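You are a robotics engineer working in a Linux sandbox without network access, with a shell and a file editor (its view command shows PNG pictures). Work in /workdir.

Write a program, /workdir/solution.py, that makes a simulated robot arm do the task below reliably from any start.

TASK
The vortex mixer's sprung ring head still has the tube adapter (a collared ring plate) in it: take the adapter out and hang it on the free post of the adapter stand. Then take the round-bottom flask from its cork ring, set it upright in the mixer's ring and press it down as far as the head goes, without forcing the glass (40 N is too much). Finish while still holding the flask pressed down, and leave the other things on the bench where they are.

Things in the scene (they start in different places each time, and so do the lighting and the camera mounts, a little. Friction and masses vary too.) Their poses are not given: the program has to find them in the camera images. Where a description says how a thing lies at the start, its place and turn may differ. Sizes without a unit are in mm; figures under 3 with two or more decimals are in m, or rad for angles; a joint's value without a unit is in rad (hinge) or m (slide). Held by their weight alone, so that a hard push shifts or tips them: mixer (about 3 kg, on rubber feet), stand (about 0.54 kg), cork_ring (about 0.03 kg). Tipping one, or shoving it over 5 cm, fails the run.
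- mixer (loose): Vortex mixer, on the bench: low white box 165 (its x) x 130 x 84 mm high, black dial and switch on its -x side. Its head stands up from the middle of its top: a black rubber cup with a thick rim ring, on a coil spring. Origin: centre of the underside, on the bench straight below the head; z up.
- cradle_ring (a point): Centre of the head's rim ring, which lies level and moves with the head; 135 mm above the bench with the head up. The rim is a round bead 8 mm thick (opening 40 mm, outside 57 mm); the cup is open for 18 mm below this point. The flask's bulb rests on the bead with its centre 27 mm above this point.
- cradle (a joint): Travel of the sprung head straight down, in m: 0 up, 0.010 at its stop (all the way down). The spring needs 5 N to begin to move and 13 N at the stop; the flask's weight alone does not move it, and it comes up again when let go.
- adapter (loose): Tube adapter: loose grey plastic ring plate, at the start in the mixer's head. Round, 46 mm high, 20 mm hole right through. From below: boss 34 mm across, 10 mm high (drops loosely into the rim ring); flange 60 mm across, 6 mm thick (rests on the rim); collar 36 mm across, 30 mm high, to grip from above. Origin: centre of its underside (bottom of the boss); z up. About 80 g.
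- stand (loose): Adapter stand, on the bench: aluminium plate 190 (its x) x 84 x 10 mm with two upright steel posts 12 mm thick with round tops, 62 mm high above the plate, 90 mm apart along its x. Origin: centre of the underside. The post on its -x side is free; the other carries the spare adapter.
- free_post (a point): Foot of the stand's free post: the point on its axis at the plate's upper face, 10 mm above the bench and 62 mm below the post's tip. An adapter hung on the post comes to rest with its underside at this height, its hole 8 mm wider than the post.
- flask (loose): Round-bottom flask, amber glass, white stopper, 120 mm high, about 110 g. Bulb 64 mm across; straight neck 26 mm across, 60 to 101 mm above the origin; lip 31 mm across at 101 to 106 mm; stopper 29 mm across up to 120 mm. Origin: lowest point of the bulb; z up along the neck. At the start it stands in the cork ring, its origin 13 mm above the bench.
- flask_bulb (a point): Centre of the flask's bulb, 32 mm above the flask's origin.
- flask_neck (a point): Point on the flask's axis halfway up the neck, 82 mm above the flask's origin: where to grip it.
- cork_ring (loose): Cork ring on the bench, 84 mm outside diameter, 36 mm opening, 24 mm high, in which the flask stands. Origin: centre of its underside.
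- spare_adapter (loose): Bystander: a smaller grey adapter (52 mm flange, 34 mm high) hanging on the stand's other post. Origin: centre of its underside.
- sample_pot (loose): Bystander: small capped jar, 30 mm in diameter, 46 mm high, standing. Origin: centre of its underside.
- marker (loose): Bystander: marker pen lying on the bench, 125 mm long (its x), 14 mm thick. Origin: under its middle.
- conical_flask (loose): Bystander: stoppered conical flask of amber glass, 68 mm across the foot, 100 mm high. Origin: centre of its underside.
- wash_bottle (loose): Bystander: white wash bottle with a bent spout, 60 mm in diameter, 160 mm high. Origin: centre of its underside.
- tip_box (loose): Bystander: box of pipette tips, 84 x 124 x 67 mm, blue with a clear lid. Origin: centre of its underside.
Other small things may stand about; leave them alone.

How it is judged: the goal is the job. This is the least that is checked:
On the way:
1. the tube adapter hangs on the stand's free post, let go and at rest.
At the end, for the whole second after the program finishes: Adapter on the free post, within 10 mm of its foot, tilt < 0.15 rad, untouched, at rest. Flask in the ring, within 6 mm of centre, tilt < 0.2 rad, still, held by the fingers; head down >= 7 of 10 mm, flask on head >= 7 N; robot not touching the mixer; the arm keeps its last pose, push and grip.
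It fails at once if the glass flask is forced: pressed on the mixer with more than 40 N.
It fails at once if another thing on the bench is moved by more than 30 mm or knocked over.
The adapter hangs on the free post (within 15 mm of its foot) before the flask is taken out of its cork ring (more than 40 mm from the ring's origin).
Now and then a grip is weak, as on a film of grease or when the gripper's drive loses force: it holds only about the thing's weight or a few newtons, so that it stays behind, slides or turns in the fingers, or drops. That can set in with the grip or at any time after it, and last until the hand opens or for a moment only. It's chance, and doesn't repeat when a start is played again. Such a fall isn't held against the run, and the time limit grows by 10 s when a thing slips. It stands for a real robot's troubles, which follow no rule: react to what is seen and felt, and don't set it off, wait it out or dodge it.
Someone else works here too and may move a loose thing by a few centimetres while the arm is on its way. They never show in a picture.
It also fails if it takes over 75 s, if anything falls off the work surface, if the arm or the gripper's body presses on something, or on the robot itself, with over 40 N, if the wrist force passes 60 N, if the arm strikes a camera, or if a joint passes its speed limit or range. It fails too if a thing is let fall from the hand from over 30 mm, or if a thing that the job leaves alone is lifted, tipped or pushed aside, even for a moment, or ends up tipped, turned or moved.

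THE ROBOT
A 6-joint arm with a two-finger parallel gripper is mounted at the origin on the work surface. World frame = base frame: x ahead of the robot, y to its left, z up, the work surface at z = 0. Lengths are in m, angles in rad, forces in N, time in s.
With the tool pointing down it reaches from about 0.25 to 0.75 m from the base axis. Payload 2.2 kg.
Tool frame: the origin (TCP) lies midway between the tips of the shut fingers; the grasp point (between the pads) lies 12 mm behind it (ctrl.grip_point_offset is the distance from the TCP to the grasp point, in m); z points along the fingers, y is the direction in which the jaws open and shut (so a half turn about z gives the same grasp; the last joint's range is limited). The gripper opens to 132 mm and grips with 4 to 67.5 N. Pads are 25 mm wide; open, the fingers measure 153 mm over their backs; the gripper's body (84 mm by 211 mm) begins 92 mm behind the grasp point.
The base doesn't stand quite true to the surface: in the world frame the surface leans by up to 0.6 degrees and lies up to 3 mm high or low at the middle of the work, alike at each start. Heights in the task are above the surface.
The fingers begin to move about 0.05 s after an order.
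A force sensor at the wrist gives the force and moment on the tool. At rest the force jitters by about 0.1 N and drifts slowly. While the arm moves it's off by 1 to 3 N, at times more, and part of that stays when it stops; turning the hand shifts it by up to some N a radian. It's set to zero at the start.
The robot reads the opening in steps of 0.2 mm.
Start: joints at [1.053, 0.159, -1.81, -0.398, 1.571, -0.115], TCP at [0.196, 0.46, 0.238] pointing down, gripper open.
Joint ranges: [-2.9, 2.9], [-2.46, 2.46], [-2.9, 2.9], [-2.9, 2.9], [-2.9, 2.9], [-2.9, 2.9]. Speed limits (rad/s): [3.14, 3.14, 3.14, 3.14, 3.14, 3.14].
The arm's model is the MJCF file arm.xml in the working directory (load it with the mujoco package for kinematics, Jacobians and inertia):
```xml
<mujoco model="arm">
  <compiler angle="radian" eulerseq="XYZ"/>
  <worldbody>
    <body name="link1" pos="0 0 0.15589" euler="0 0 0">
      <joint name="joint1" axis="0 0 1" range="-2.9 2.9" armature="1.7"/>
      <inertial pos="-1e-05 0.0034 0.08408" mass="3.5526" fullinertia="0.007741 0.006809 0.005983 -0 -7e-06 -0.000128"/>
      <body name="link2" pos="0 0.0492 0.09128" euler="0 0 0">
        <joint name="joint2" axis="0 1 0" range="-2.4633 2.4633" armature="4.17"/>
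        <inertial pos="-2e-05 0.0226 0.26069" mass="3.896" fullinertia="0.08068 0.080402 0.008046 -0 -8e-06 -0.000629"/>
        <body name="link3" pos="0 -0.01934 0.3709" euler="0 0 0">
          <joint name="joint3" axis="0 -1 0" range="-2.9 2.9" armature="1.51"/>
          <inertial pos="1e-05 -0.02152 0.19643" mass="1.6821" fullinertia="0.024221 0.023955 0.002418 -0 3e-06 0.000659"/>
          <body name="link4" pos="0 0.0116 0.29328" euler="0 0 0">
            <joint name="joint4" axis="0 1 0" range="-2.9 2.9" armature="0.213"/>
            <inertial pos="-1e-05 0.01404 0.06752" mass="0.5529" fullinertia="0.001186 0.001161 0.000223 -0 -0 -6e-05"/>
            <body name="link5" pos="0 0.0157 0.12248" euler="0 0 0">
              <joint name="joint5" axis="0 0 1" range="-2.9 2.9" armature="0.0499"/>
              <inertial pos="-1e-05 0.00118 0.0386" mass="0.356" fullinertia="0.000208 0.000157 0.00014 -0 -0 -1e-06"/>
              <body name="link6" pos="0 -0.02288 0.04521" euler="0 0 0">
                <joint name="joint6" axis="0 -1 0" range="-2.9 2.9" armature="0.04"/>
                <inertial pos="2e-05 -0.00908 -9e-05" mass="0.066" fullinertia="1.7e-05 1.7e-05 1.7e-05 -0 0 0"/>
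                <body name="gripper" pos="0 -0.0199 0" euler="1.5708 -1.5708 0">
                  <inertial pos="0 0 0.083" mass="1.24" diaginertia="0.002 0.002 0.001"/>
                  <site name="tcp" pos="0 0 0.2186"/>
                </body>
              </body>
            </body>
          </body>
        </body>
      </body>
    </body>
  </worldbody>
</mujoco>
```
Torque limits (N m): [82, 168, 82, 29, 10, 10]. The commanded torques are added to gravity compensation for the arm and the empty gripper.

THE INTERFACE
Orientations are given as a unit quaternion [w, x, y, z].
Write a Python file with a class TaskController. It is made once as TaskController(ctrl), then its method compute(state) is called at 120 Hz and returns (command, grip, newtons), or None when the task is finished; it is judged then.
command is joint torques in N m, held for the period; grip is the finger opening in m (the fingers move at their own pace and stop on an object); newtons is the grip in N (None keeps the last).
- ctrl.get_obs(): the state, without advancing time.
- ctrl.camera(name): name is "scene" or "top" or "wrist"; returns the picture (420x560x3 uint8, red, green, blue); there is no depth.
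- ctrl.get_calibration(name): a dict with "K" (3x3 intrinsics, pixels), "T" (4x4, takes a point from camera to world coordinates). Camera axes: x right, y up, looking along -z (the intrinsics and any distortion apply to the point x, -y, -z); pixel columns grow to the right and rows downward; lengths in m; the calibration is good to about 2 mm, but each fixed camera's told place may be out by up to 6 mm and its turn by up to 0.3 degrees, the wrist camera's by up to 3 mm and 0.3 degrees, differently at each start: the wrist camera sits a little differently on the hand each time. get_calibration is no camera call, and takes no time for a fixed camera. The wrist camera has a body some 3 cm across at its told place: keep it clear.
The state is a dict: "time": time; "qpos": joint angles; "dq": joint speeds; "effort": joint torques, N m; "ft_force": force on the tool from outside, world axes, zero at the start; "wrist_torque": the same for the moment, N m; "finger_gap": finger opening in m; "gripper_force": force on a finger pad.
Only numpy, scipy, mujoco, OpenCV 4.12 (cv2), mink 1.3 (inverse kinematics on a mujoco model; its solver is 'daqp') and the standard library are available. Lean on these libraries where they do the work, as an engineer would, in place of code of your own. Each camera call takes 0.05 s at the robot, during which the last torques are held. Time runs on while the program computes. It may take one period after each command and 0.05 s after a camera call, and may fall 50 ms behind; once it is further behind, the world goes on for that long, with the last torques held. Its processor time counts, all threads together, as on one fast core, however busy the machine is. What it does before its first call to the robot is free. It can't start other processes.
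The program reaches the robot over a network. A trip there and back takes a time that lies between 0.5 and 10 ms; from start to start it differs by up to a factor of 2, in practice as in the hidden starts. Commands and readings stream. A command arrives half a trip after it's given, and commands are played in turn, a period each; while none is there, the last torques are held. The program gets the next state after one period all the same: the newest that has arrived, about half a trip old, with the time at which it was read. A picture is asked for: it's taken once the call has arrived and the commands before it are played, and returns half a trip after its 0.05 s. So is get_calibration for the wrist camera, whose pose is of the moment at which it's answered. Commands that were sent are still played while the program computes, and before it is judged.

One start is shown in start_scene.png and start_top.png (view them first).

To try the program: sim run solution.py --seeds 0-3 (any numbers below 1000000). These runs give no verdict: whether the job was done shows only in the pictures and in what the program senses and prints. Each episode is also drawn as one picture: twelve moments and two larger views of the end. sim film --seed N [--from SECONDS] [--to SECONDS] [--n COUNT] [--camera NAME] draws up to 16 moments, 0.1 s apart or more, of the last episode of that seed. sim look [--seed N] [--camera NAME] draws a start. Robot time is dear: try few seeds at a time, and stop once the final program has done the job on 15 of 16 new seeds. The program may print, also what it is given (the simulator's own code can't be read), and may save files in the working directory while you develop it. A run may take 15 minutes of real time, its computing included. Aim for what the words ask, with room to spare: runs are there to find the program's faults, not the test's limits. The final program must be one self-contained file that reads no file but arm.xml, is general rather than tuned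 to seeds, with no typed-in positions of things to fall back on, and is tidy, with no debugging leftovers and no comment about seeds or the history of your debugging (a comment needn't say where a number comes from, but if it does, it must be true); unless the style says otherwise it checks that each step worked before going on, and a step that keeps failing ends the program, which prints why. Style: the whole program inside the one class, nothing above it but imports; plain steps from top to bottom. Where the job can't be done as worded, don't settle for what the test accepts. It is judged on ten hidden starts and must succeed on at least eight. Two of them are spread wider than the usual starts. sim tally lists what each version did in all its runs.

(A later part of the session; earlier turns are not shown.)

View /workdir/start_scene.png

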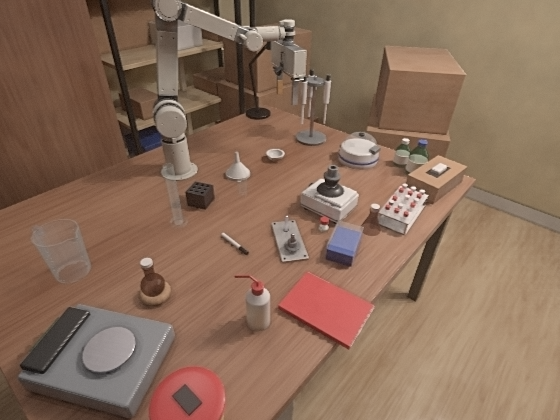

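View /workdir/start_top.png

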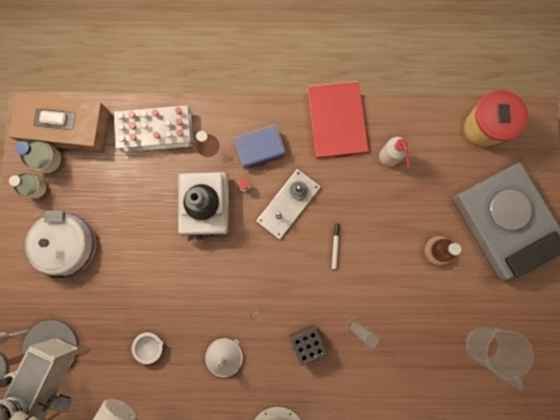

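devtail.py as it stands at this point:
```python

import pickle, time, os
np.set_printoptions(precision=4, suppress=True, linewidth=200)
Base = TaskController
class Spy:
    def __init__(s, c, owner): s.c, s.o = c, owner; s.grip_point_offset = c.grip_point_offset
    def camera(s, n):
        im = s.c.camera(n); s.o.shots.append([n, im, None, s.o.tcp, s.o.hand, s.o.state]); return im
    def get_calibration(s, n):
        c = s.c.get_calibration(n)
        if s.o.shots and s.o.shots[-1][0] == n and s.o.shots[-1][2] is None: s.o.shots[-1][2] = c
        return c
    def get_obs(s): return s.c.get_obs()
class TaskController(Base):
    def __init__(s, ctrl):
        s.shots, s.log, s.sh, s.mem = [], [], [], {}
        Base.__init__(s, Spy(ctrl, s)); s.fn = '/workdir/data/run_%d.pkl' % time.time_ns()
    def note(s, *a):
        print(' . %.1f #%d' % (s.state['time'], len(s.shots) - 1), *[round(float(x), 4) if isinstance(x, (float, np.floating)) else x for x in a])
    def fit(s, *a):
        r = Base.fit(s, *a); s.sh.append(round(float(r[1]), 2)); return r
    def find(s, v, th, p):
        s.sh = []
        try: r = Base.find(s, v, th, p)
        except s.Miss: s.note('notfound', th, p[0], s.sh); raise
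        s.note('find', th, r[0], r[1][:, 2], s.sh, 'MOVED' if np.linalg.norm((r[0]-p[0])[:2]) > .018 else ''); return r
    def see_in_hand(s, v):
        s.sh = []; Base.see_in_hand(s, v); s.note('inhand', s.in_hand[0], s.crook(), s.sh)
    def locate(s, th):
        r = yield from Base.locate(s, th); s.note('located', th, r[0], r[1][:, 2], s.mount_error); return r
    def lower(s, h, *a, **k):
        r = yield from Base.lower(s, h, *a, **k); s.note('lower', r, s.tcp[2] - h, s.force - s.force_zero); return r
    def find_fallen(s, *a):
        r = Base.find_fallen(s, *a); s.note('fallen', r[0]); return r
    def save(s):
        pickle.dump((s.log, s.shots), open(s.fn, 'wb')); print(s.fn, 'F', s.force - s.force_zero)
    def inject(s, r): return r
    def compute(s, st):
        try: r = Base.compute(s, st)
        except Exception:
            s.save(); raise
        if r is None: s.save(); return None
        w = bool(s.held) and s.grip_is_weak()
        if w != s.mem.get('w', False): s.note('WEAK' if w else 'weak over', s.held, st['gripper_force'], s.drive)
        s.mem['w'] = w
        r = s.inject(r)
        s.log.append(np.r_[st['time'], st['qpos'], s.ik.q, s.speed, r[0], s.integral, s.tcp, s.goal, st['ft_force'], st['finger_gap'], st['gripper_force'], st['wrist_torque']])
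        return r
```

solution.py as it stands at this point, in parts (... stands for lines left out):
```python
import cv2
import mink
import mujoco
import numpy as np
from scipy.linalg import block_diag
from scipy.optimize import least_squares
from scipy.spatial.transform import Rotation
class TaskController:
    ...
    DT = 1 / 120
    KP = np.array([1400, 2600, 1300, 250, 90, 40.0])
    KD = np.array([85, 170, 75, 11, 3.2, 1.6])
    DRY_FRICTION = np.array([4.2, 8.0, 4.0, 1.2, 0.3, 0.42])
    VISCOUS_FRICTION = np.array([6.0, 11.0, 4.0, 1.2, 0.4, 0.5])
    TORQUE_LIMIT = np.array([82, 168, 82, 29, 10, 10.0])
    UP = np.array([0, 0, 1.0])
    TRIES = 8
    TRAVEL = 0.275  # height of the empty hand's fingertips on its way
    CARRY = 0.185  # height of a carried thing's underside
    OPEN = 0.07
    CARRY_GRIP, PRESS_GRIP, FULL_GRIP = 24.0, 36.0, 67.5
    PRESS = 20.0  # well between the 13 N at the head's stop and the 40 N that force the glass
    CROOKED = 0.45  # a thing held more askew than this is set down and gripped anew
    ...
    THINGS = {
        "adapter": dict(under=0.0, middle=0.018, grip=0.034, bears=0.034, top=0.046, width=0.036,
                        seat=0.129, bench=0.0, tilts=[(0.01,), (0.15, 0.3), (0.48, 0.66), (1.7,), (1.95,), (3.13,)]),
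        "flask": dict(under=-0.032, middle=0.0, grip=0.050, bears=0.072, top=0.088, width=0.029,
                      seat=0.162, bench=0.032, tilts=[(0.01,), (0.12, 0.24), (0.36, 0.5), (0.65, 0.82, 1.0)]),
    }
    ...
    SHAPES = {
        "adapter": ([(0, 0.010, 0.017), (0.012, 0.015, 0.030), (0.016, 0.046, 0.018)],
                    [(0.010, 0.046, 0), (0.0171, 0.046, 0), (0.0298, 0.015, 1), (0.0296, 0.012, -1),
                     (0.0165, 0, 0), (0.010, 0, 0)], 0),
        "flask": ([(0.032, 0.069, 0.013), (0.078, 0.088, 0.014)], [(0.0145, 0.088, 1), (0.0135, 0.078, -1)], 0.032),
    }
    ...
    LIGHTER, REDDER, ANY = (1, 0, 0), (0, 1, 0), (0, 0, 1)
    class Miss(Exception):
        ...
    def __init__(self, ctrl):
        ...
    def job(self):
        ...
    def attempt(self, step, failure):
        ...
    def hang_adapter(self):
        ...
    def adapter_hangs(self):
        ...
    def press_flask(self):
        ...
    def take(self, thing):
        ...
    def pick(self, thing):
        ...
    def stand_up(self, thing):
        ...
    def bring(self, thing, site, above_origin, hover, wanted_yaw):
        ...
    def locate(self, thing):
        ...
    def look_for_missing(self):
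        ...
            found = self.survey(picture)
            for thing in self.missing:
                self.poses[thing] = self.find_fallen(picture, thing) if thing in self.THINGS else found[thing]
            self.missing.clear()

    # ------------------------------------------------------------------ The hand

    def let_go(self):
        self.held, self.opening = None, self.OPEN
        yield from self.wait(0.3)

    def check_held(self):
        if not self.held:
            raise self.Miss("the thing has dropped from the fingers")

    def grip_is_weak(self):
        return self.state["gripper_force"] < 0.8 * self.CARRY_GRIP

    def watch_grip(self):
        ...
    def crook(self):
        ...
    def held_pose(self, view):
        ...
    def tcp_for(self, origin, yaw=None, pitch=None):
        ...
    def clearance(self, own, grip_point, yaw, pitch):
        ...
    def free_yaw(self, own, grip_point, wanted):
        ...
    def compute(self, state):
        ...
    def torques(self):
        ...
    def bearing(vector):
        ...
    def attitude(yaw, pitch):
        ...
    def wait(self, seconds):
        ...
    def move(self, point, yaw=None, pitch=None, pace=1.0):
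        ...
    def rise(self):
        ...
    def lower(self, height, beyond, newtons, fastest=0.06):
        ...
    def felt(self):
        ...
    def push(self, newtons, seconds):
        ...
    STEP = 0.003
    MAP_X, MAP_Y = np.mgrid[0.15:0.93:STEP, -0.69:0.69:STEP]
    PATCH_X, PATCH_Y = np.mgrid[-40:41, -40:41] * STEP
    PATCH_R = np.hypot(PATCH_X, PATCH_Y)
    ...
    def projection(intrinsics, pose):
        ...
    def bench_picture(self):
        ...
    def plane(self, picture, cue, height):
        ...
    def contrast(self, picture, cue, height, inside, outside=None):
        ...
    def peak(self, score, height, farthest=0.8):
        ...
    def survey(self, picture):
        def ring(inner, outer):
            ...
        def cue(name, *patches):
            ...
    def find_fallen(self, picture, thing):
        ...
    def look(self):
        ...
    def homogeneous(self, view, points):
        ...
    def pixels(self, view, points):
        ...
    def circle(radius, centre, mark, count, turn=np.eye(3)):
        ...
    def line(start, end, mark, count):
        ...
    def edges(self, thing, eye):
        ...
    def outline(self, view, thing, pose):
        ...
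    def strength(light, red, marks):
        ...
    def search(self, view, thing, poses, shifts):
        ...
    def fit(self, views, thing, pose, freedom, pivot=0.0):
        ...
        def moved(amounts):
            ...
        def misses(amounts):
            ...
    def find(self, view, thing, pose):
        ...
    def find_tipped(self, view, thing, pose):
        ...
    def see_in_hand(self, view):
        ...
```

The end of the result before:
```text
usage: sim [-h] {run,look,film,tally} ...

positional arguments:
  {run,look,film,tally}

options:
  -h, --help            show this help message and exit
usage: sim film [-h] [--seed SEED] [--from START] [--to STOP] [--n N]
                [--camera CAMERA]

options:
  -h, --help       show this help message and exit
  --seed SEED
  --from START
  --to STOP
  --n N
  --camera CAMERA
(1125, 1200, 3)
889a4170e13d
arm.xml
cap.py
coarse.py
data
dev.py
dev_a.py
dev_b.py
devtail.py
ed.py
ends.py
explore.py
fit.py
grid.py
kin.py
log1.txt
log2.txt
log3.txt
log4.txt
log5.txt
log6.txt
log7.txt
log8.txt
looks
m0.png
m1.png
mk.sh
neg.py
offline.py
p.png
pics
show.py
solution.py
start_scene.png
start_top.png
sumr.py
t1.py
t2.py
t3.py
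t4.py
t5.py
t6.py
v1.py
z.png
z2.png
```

```bash
cd /workdir && mkdir -p cmp && time sim film --seed 200 --from 0 --to 100 --n 2 --camera top; ls -t pics | head -2; python -c "
import cv2,glob,os;f=max(glob.glob('pics/part*'),key=os.path.getmtime);print(f,cv2.imread(f).shape)"
```

```text
picture: /workdir/pics/part_3_200.png
part_3_200.png
part_2_200.png
pics/part_3_200.png (450, 1200, 3)

real	0m2.230s
user	0m0.046s
sys	0m0.017s
```

View /workdir/pics/part_3_200.png

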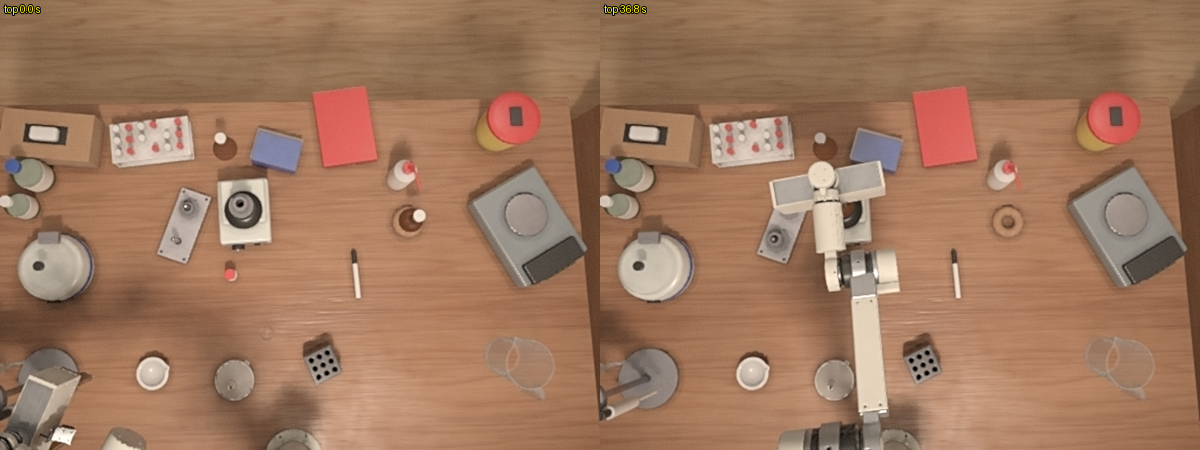

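```bash
cd /workdir && for s in $(seq 200 215); do for c in top scene; do f=$(sim film --seed $s --from 0 --to 100 --n 2 --camera $c | awk '{print $2}'); cp $f cmp/${c}_$s.png; done; done
cat > dif.py <<'E'
import cv2,numpy as np,sys
cam=sys.argv[1];o=[]
for s in sys.argv[2:]:
    im=cv2.imread(f'cmp/{cam}_{s}.png').astype(np.float32);a,b=im[:,:600],im[:,600:]
    def hp(x):
        g=np.log(cv2.GaussianBlur(x,(0,0),.7)+10);return g-cv2.GaussianBlur(g,(0,0),4)
    d=abs(hp(a)-hp(b)).max(2)
    v=(a*0.45).copy();v[...,1]+=np.clip((d-0.04)*1500,0,255)
    v=v.clip(0,255).astype(np.uint8);cv2.putText(v,s,(5,45),0,.8,(255,255,255),2);o.append(v[20:400] if cam=='top' else v)
cv2.imwrite('z.png',np.vstack([np.hstack(o[i:i+2]) for i in range(0,len(o),2)]))
E
python dif.py top 200 201 202 203 204 205 206 207; cp z.png z1.png; python dif.py top 208 209 210 211 212 213 214 215; cp z.png z2.png
```

View /workdir/z1.png

View /workdir/z2.png

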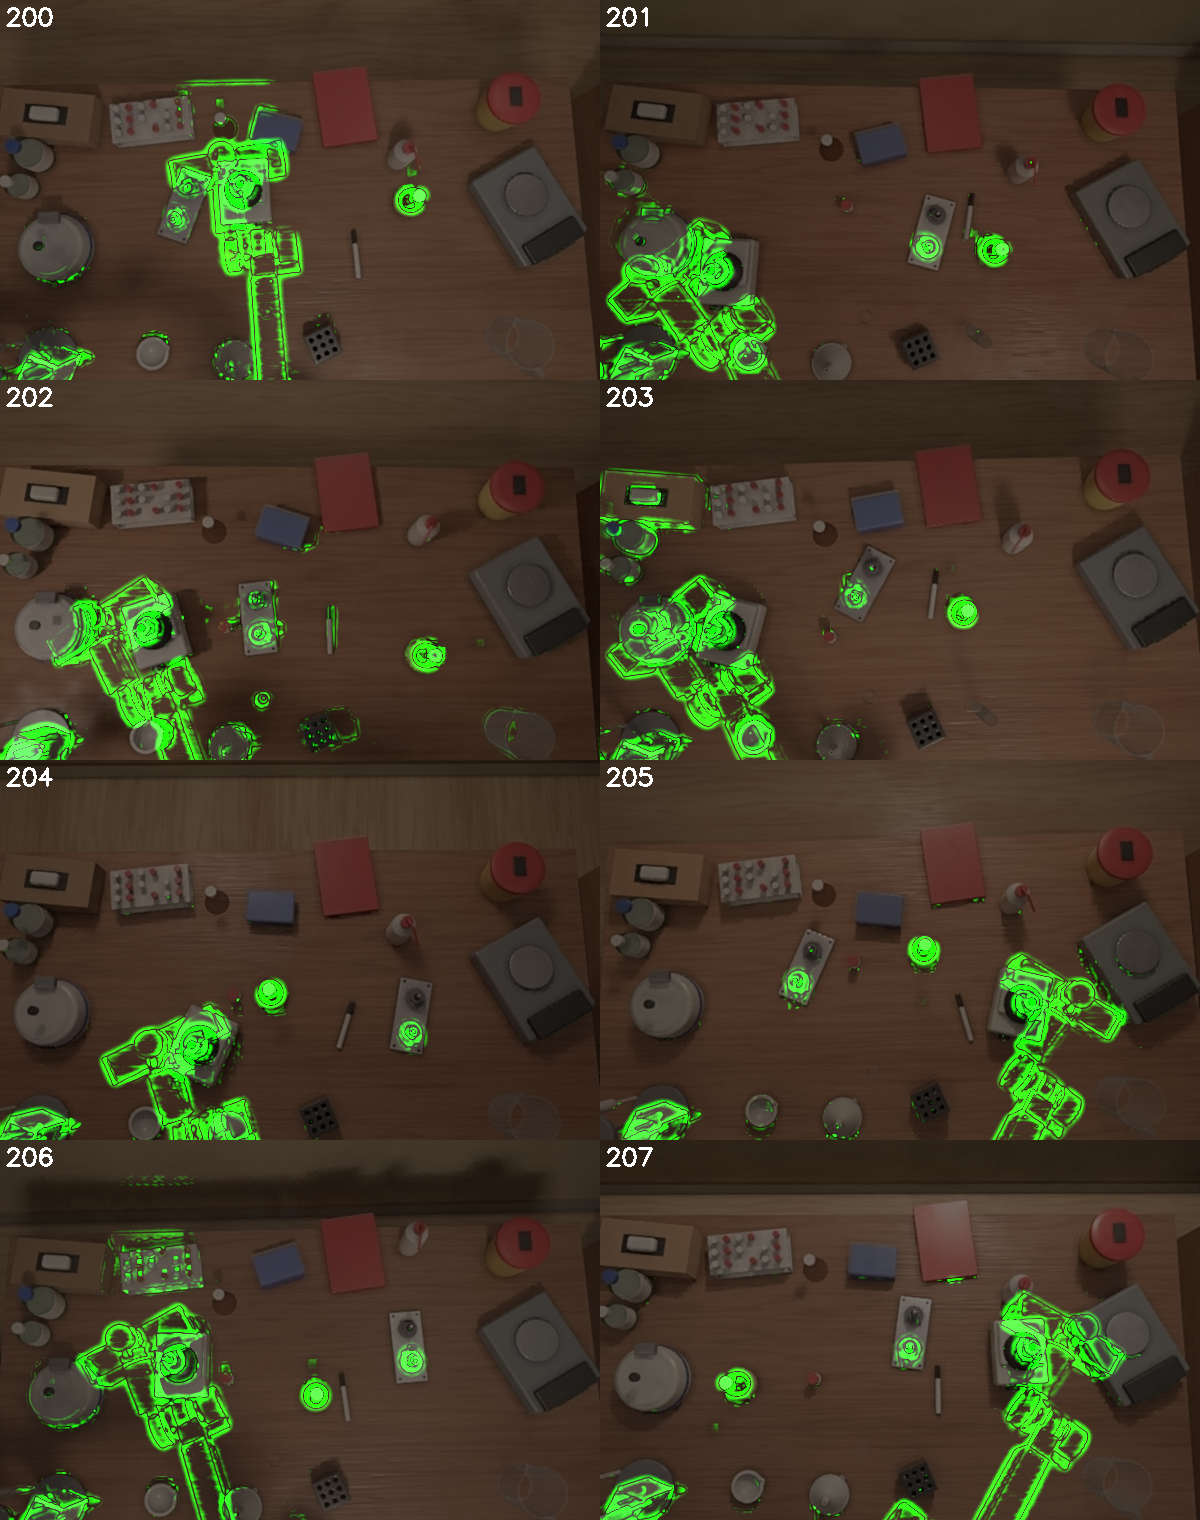

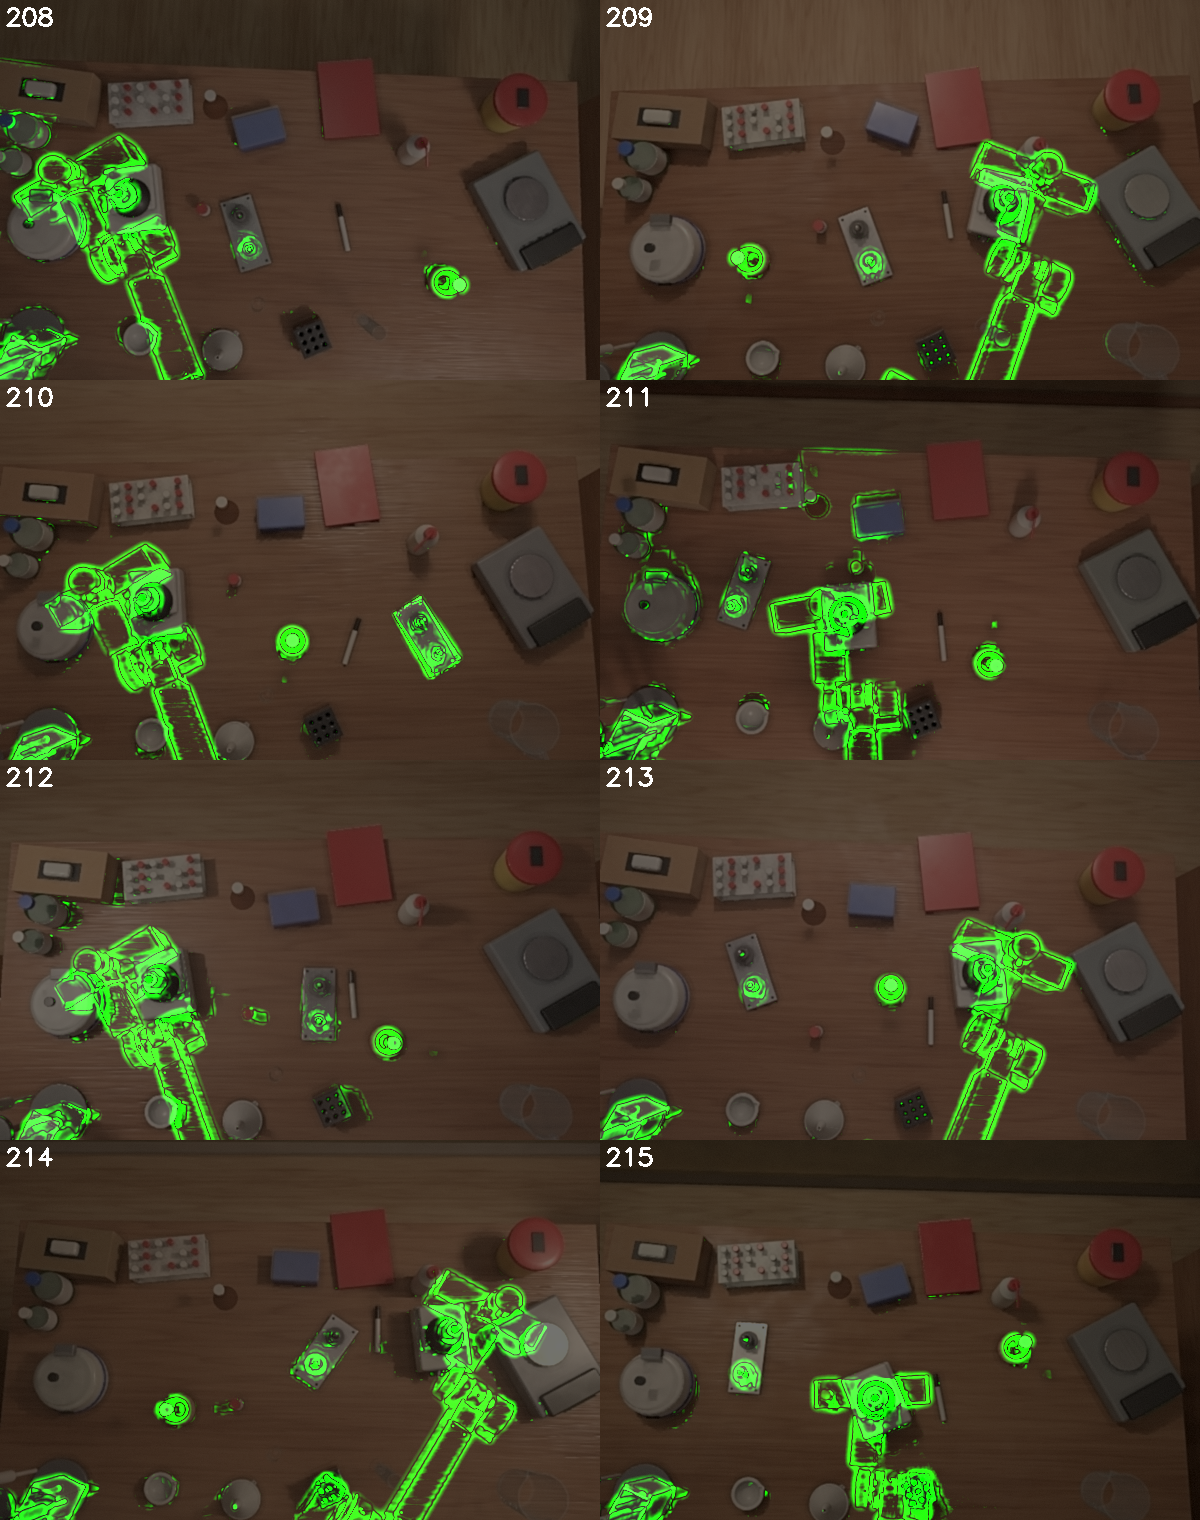

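```bash
cd /workdir && grep -n -A6 "210" log*.txt | head -40; sim film --seed 210 --from 0 --to 22 --n 16 --camera top; python - <<'E'
import cv2,numpy as np
o=[]
for s,(x,y) in ((210,(428,277)),(214,(325,232))):
    im=cv2.imread(f'cmp/top_{s}.png')
    o.append(np.hstack([cv2.resize(im[y-55:y+55,x+k-55:x+k+55],None,fx=5,fy=5,interpolation=cv2.INTER_CUBIC) for k in (0,600)]))
cv2.imwrite('z.png',np.vstack(o))
E
```

View /workdir/z.png

```text
log6.txt:20:     . 22.0 #11 find adapter [0.5476 0.2106 0.0278] [ 0.3792 -0.8581 -0.3462] [0.43, 0.21, 0.24, 0.25, 0.31, 0.3, 0.34, 0.43, 0.45, 0.4, 0.2] 
log6.txt-21-     . 23.2 #12 find adapter [0.5449 0.2097 0.0234] [ 0.4027 -0.8274 -0.3915] [0.49, 0.19, 0.19, 0.25, 0.26, 0.23, 0.26, 0.34, 0.61, 0.57, 0.16] 
log6.txt-22-     . 23.2 #12 located adapter [0.5463 0.2097 0.029 ] [ 0.4037 -0.8262 -0.3929] [ 0.0003 -0.0007  0.    ]
log6.txt-23-     . 26.1 #13 find adapter [0.5453 0.213  0.0312] [ 0.3875 -0.8351 -0.3904] [0.54, 0.2, 0.27, 0.28, 0.36, 0.35, 0.38, 0.28, 0.6, 0.59, 0.27] 
log6.txt-24-    At 26.1 s: the adapter has moved.
log6.txt-25-     . 30.0 #14 find adapter [0.5468 0.2097 0.0309] [ 0.4026 -0.8338 -0.3777] [0.54, 0.15, 0.31, 0.31, 0.33, 0.23, 0.37, 0.3, 0.55, 0.38, 0.22] 
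log6.txt-26-     . 31.3 #15 find adapter [0.5464 0.2098 0.0314] [ 0.4005 -0.8261 -0.3965] [0.58] 
picture: /workdir/pics/part_36_210.png
```

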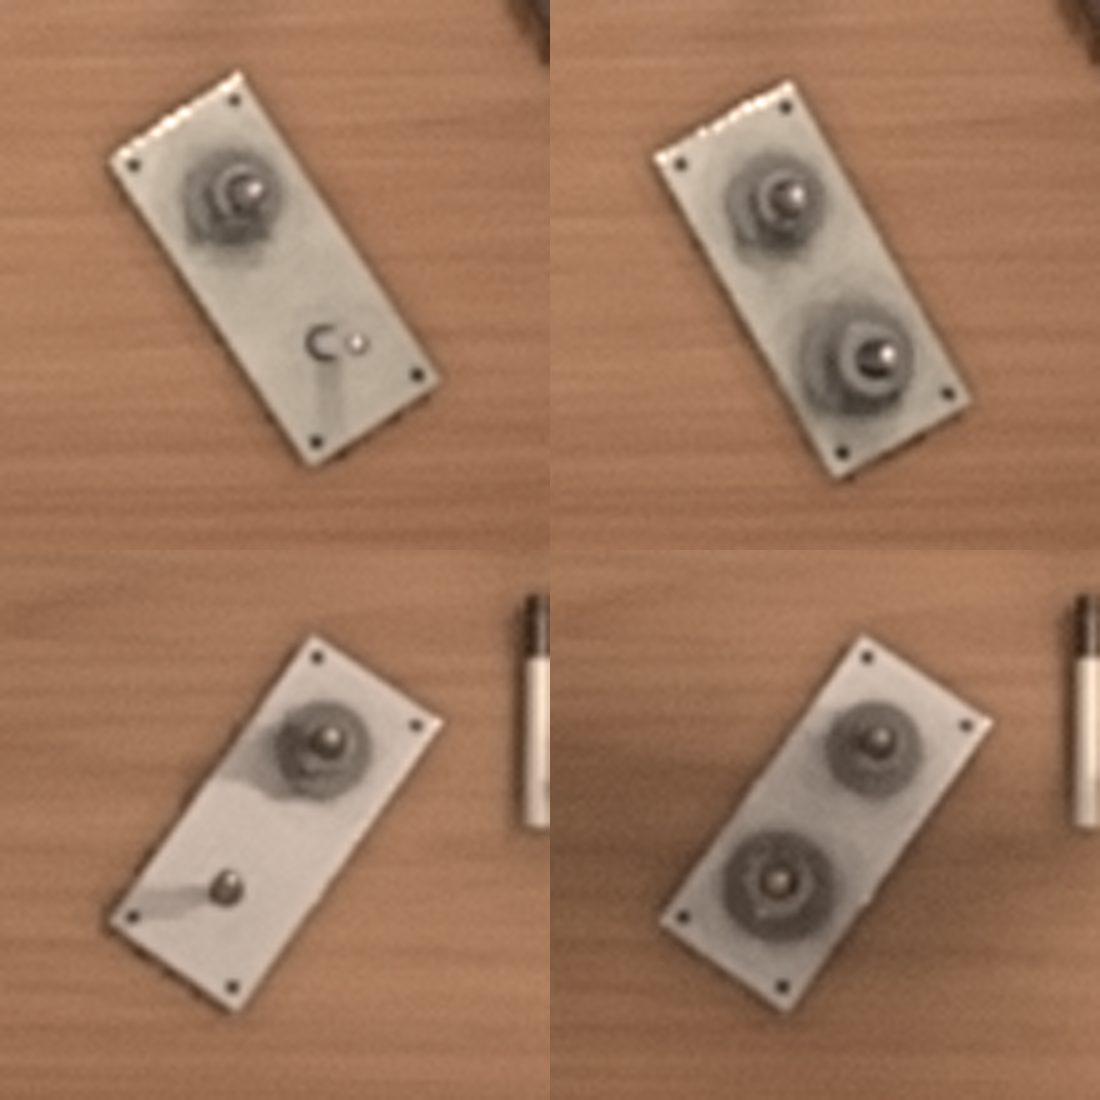

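View /workdir/pics/part_36_210.png

```bash
cd /workdir && grep -rl "seed 210" /tmp/bash_jobs.*/*/stdout | xargs grep -h -B3 -A6 "seed 210" | head -40
```

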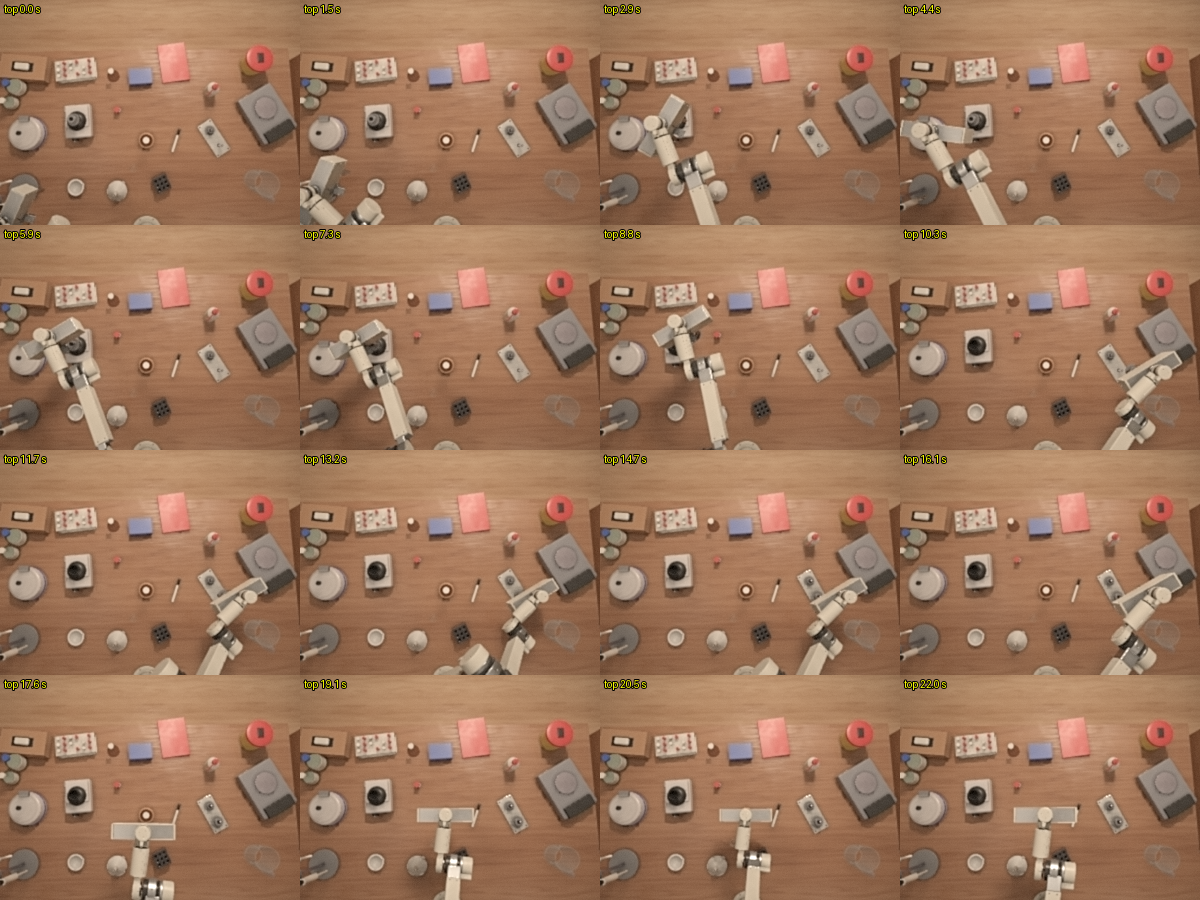

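```bash
cd /workdir && f=$(sim film --seed 210 --from 10.5 --to 15 --n 16 --camera wrist| awk '{print $2}'); cp $f a.png; f=$(sim film --seed 210 --from 10.5 --to 15 --n 16 --camera scene| awk '{print $2}'); cp $f b.png
```

View /workdir/a.png

View /workdir/b.png

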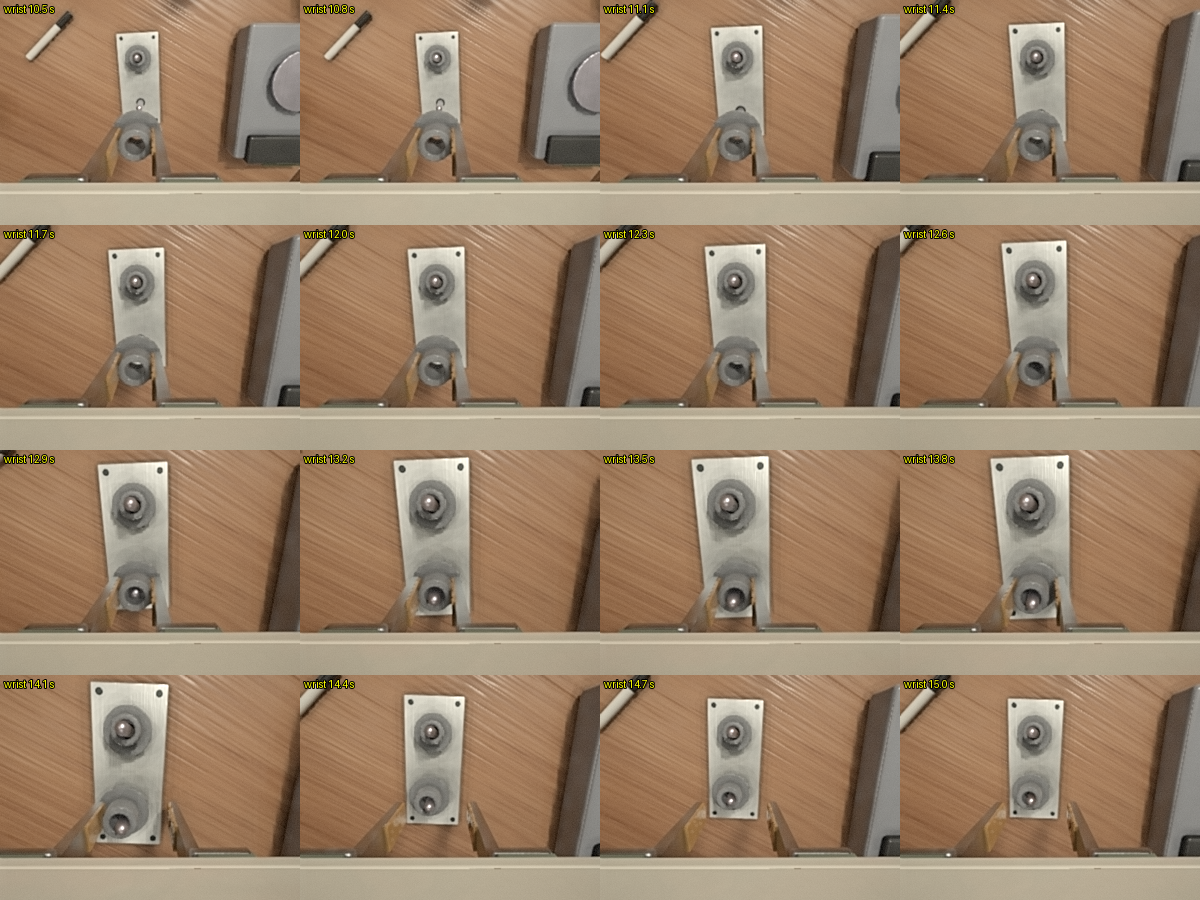

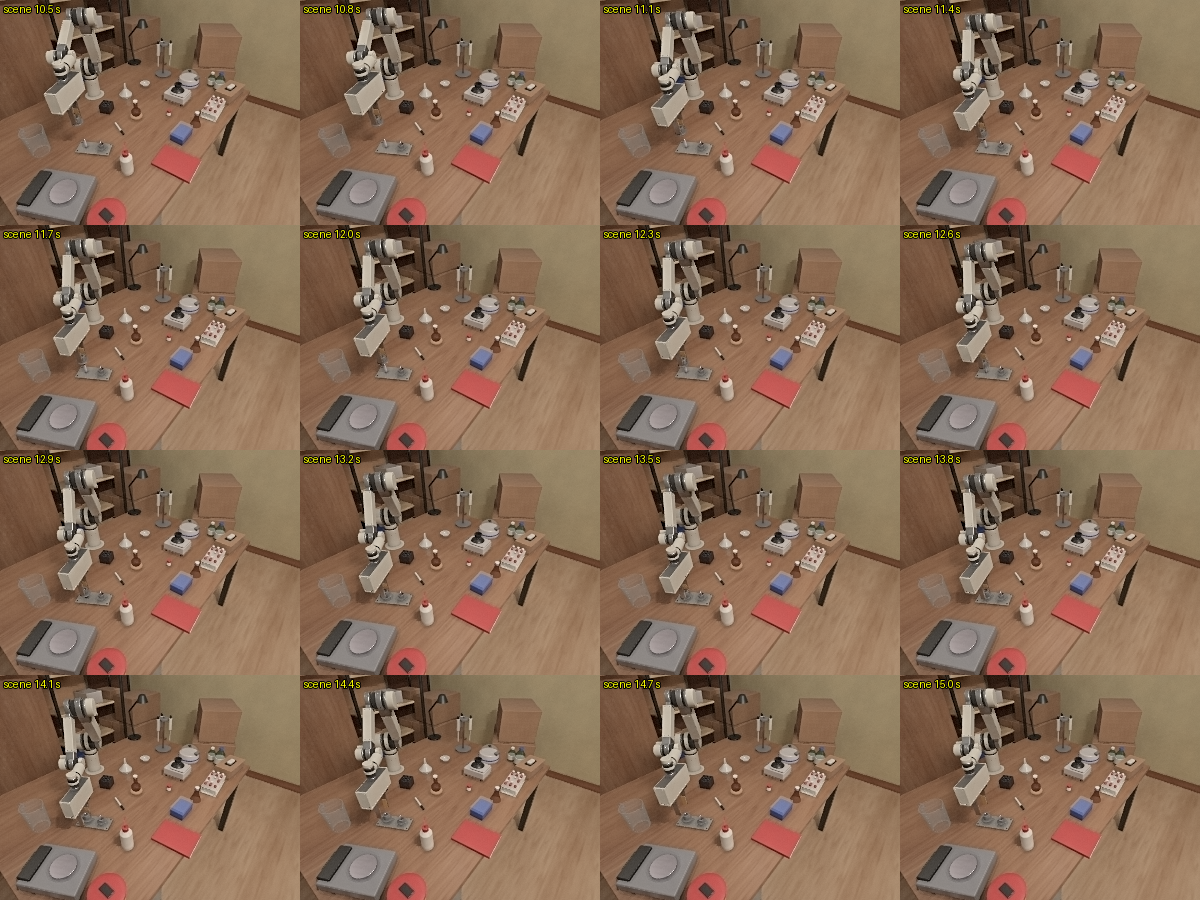

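```bash
cd /workdir && f=$(sim film --seed 210 --from 13.5 --to 13.8 --n 4 --camera wrist| awk '{print $2}'); cp $f a.png; f=$(sim film --seed 210 --from 13.9 --to 14.2 --n 4 --camera wrist| awk '{print $2}'); cp $f b.png; python -c "
import cv2,numpy as np
a,b=cv2.imread('a.png'),cv2.imread('b.png');print(a.shape);cv2.imwrite('z.png',np.vstack([a,b]))"
```

View /workdir/z.png

```text
(900, 1200, 3)
```

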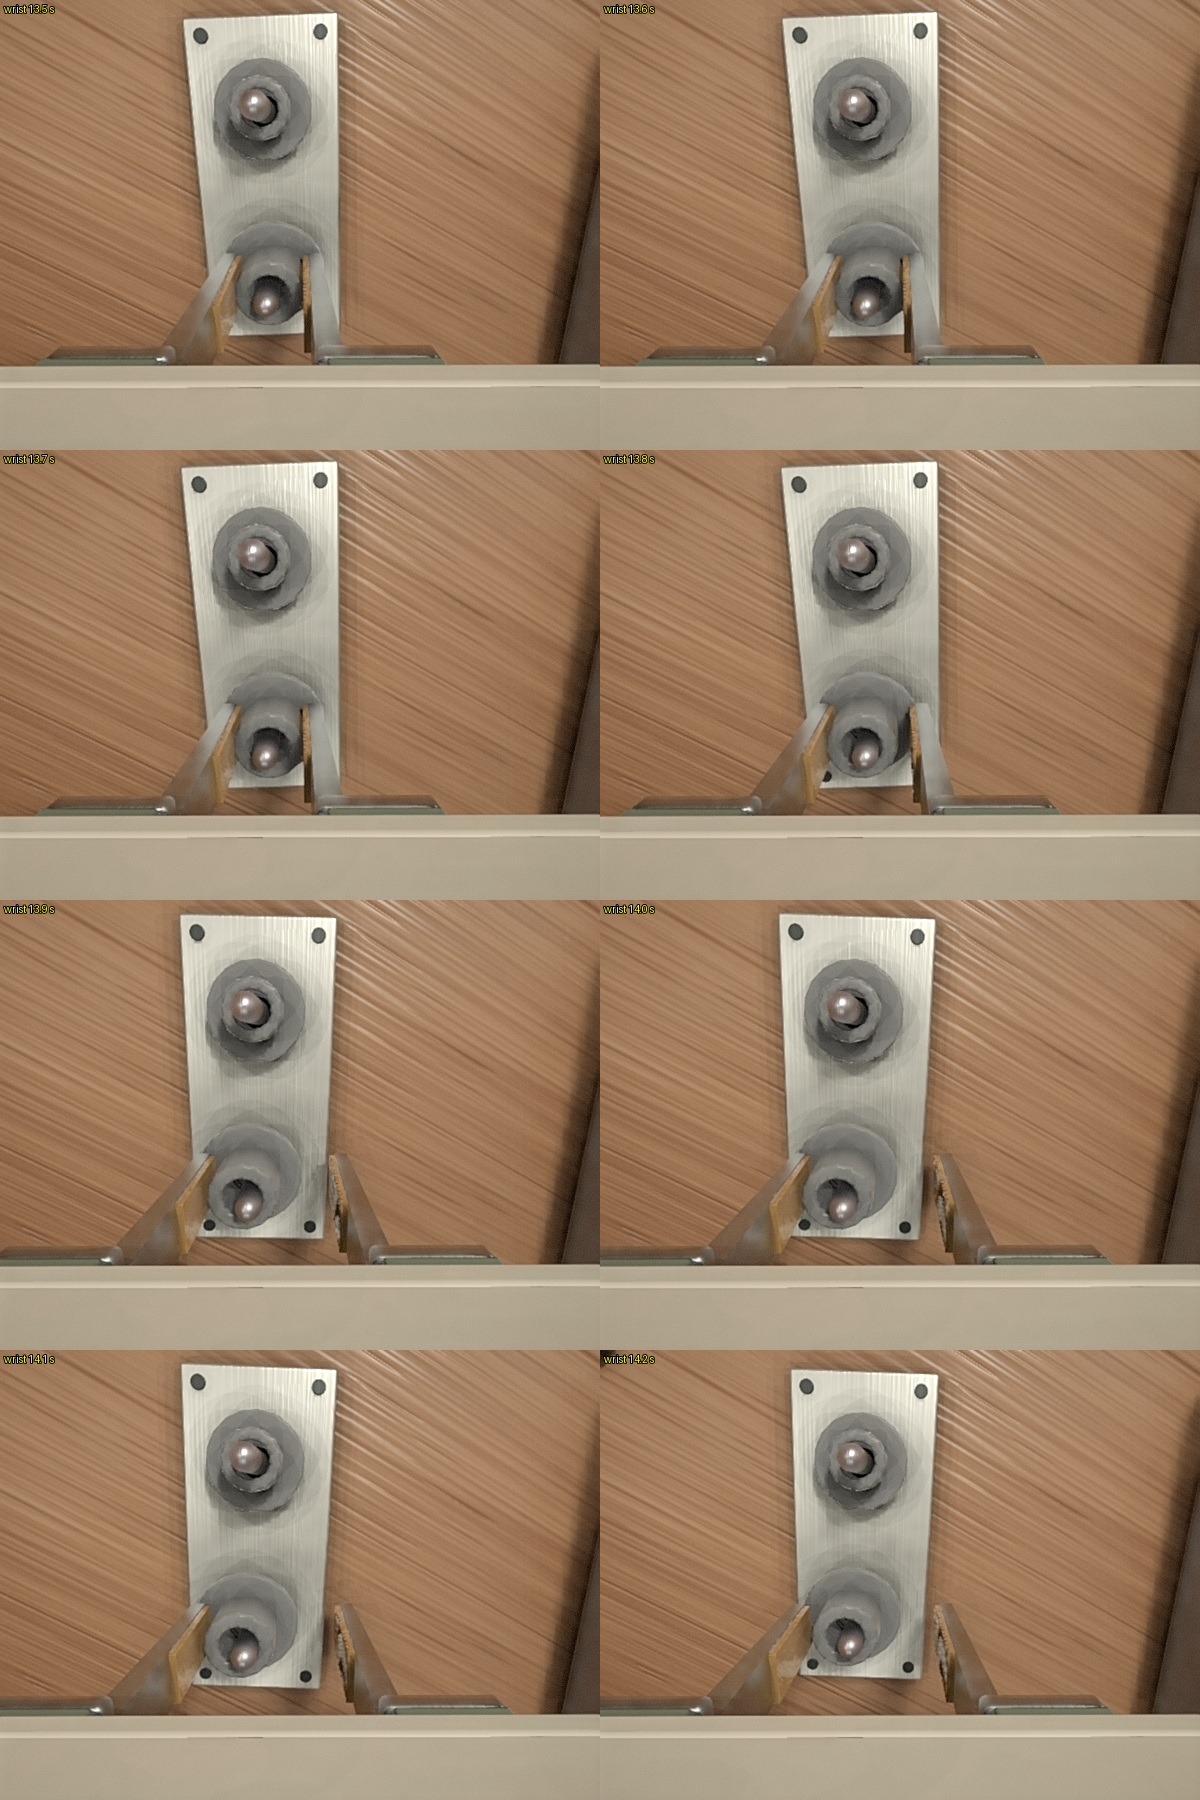

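```bash
cd /workdir && cp solution.py v13.py && python - <<'E'
s=open('solution.py').read()
old='''    def let_go(self):
        self.held, self.opening = None, self.OPEN
        yield from self.wait(0.3)
'''
new='''    def let_go(self):
        """Ease the fingers and draw them back before they open wide, so that their tips drag nothing along."""
        self.held, self.opening = None, self.state["finger_gap"] + 0.005
        yield from self.move(np.r_[self.goal[:2], self.tcp[2] + 0.004], pace=0.6)
        self.opening = self.OPEN
        yield from self.wait(0.25)
'''
assert s.count(old)==1
open('solution.py','w').write(s.replace(old,new))
tail='''

Base = TaskController
class TaskController(Base):
    def lower(self, height, beyond, newtons, fastest=0.06):
        r = yield from Base.lower(self, height, beyond, newtons, fastest)
        if self.held == "adapter" and beyond == 0.004:
            z = self.tcp[2]
            print("touchdown", r, round(z - height, 4), round(self.felt(), 1))
            self.stand0 = self.poses["stand"]
            self.held, self.opening = None, self.state["finger_gap"] + 0.001
            yield from self.wait(0.3)
            r = yield from Base.lower(self, z, 0.012, 4.0)
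            print("tips on flange", r, "after", round(z - self.tcp[2], 4))
            self.t0 = self.state["time"]; self.trace = []
        return r
    def compute(self, state):
        if hasattr(self, "trace") and state["time"] < self.t0 + 0.6:
            self.trace.append((state["time"] - self.t0, state["finger_gap"] * 1e3, self.tcp[2] * 1e3, *(state["ft_force"] - self.force_zero)))
        return Base.compute(self, state)
    def press_flask(self):
        print(np.round(self.trace[::4], 2))
        a, b = self.stand0, self.poses["stand"]
        print("stand moved mm", np.round((b[0] - a[0]) * 1e3, 1), "deg", np.degrees(self.bearing(b[1][:, 0]) - self.bearing(a[1][:, 0])))
        return
        yield
'''
open('dev_a.py','w').write(s+tail);open('dev_b.py','w').write(s.replace(old,new)+tail)
E
sim run dev_a.py --seeds 210; sim run dev_b.py --seeds 210; sim tally | tail -3
```

```text
seed 210: ran (17.0 s, 0.92 s of it while the program computed)
  peaks (forces smoothed over 0.04 s; joint_speed as a share of its limit): {'wrist_N': 4.84, 'joint_speed': 0.57}
  printed:
    touchdown True 0.0035 4.6
    tips on flange True after 0.0052
    [[ 1.000e-02  3.658e+01  2.756e+01 -4.100e-01  6.400e-01  7.470e+00]
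     [ 4.000e-02  3.658e+01  2.758e+01  2.200e-01  2.400e-01  5.060e+00]
     [ 8.000e-02  3.858e+01  2.760e+01  6.600e-01 -1.210e+00  4.000e+00]
     [ 1.100e-01  4.423e+01  2.760e+01  8.100e-01 -9.800e-01  4.060e+00]
     [ 1.400e-01  5.187e+01  2.767e+01  1.230e+00 -2.070e+00  3.440e+00]
     [ 1.800e-01  6.006e+01  2.765e+01  1.390e+00 -1.360e+00  4.360e+00]
     [ 2.100e-01  6.516e+01  2.760e+01  8.300e-01 -1.640e+00  4.220e+00]
     [ 2.400e-01  6.752e+01  2.763e+01  1.200e+00 -1.320e+00  4.030e+00]
     [ 2.800e-01  6.880e+01  2.763e+01  1.260e+00 -1.590e+00  4.070e+00]
     [ 3.100e-01  6.934e+01  2.762e+01  1.180e+00 -1.800e+00  4.070e+00]
     [ 3.400e-01  6.971e+01  2.763e+01  1.280e+00 -1.700e+00  4.070e+00]
     [ 3.800e-01  6.989e+01  2.770e+01 -3.000e-02  4.000e-02 -1.240e+00]
     [ 4.100e-01  6.989e+01  2.848e+01  8.000e-02 -5.500e-01 -1.020e+00]
     [ 4.400e-01  6.989e+01  3.033e+01  8.000e-02 -5.000e-02 -2.420e+00]
     [ 4.800e-01  7.007e+01  3.372e+01 -9.200e-01 -7.000e-02 -2.160e+00]
     [ 5.100e-01  7.007e+01  3.880e+01 -1.060e+00  6.500e-01 -9.000e-01]
     [ 5.400e-01  7.007e+01  4.531e+01 -7.500e-01  4.300e-01  2.000e-02]
     [ 5.800e-01  7.007e+01  5.288e+01  4.200e-01 -2.900e-01  2.400e-01]]
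    stand moved mm [-5.9  7.7  1.6] deg -3.975021904734826
    Done: the adapter hangs on its post and the flask is pressed down.
seed 210 drawn, picture: /workdir/pics/film_43_210.png
1 run
seed 210: ran (16.92 s, 0.65 s of it while the program computed)
  peaks (forces smoothed over 0.04 s; joint_speed as a share of its limit): {'wrist_N': 5.18, 'joint_speed': 0.57}
  printed:
    touchdown True 0.0034 4.3
    tips on flange True after 0.005
    [[ 1.000e-02  3.658e+01  2.756e+01 -7.000e-01  9.500e-01  7.870e+00]
     [ 4.000e-02  3.658e+01  2.759e+01 -3.300e-01  6.500e-01  5.550e+00]
     [ 8.000e-02  3.822e+01  2.762e+01  3.100e-01 -7.500e-01  7.300e-01]
     [ 1.100e-01  3.986e+01  2.787e+01  5.000e-01 -4.900e-01 -4.000e-02]
     [ 1.400e-01  4.077e+01  2.839e+01  9.000e-02 -2.600e-01 -7.800e-01]
     [ 1.800e-01  4.113e+01  2.912e+01  3.500e-01 -3.300e-01  1.600e-01]
     [ 2.100e-01  4.131e+01  2.976e+01 -1.000e-02 -2.600e-01 -1.500e-01]
     [ 2.400e-01  4.150e+01  3.016e+01  6.000e-02 -1.300e-01 -8.000e-02]
     [ 2.800e-01  4.150e+01  3.031e+01  9.000e-02 -1.700e-01 -3.700e-01]
     [ 3.100e-01  4.150e+01  3.031e+01  1.800e-01 -3.200e-01 -3.200e-01]
     [ 3.400e-01  4.477e+01  3.033e+01  1.200e-01 -1.900e-01 -3.100e-01]
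     [ 3.800e-01  5.114e+01  3.030e+01 -4.000e-02 -3.000e-01 -1.800e-01]
     [ 4.100e-01  5.915e+01  3.032e+01  8.000e-02 -1.100e-01  1.000e-02]
     [ 4.400e-01  6.461e+01  3.032e+01  7.000e-02 -1.100e-01 -2.600e-01]
     [ 4.800e-01  6.734e+01  3.032e+01  1.000e-01 -1.500e-01 -3.500e-01]
     [ 5.100e-01  6.861e+01  3.031e+01 -1.000e-02 -2.700e-01 -6.900e-01]
     [ 5.400e-01  6.934e+01  3.052e+01  1.000e-01 -3.100e-01 -7.000e-01]
     [ 5.800e-01  6.971e+01  3.120e+01 -3.800e-01 -2.200e-01 -1.650e+00]]
    stand moved mm [-0.4 -0.1  1.3] deg -0.10939844354652228
    Done: the adapter hangs on its post and the flask is pressed down.
seed 210 drawn, picture: /workdir/pics/film_44_210.png
1 run
version 14, dev_a.py: 1 runs, on seeds 210; peak wrist force 5 N, highest fall 0 mm, largest shift of a thing to be left alone 4 mm
version 15, dev_b.py: 1 runs, on seeds 210; peak wrist force 5 N, highest fall 0 mm, largest shift of a thing to be left alone 0 mm
The program as it stands hasn't run.
```

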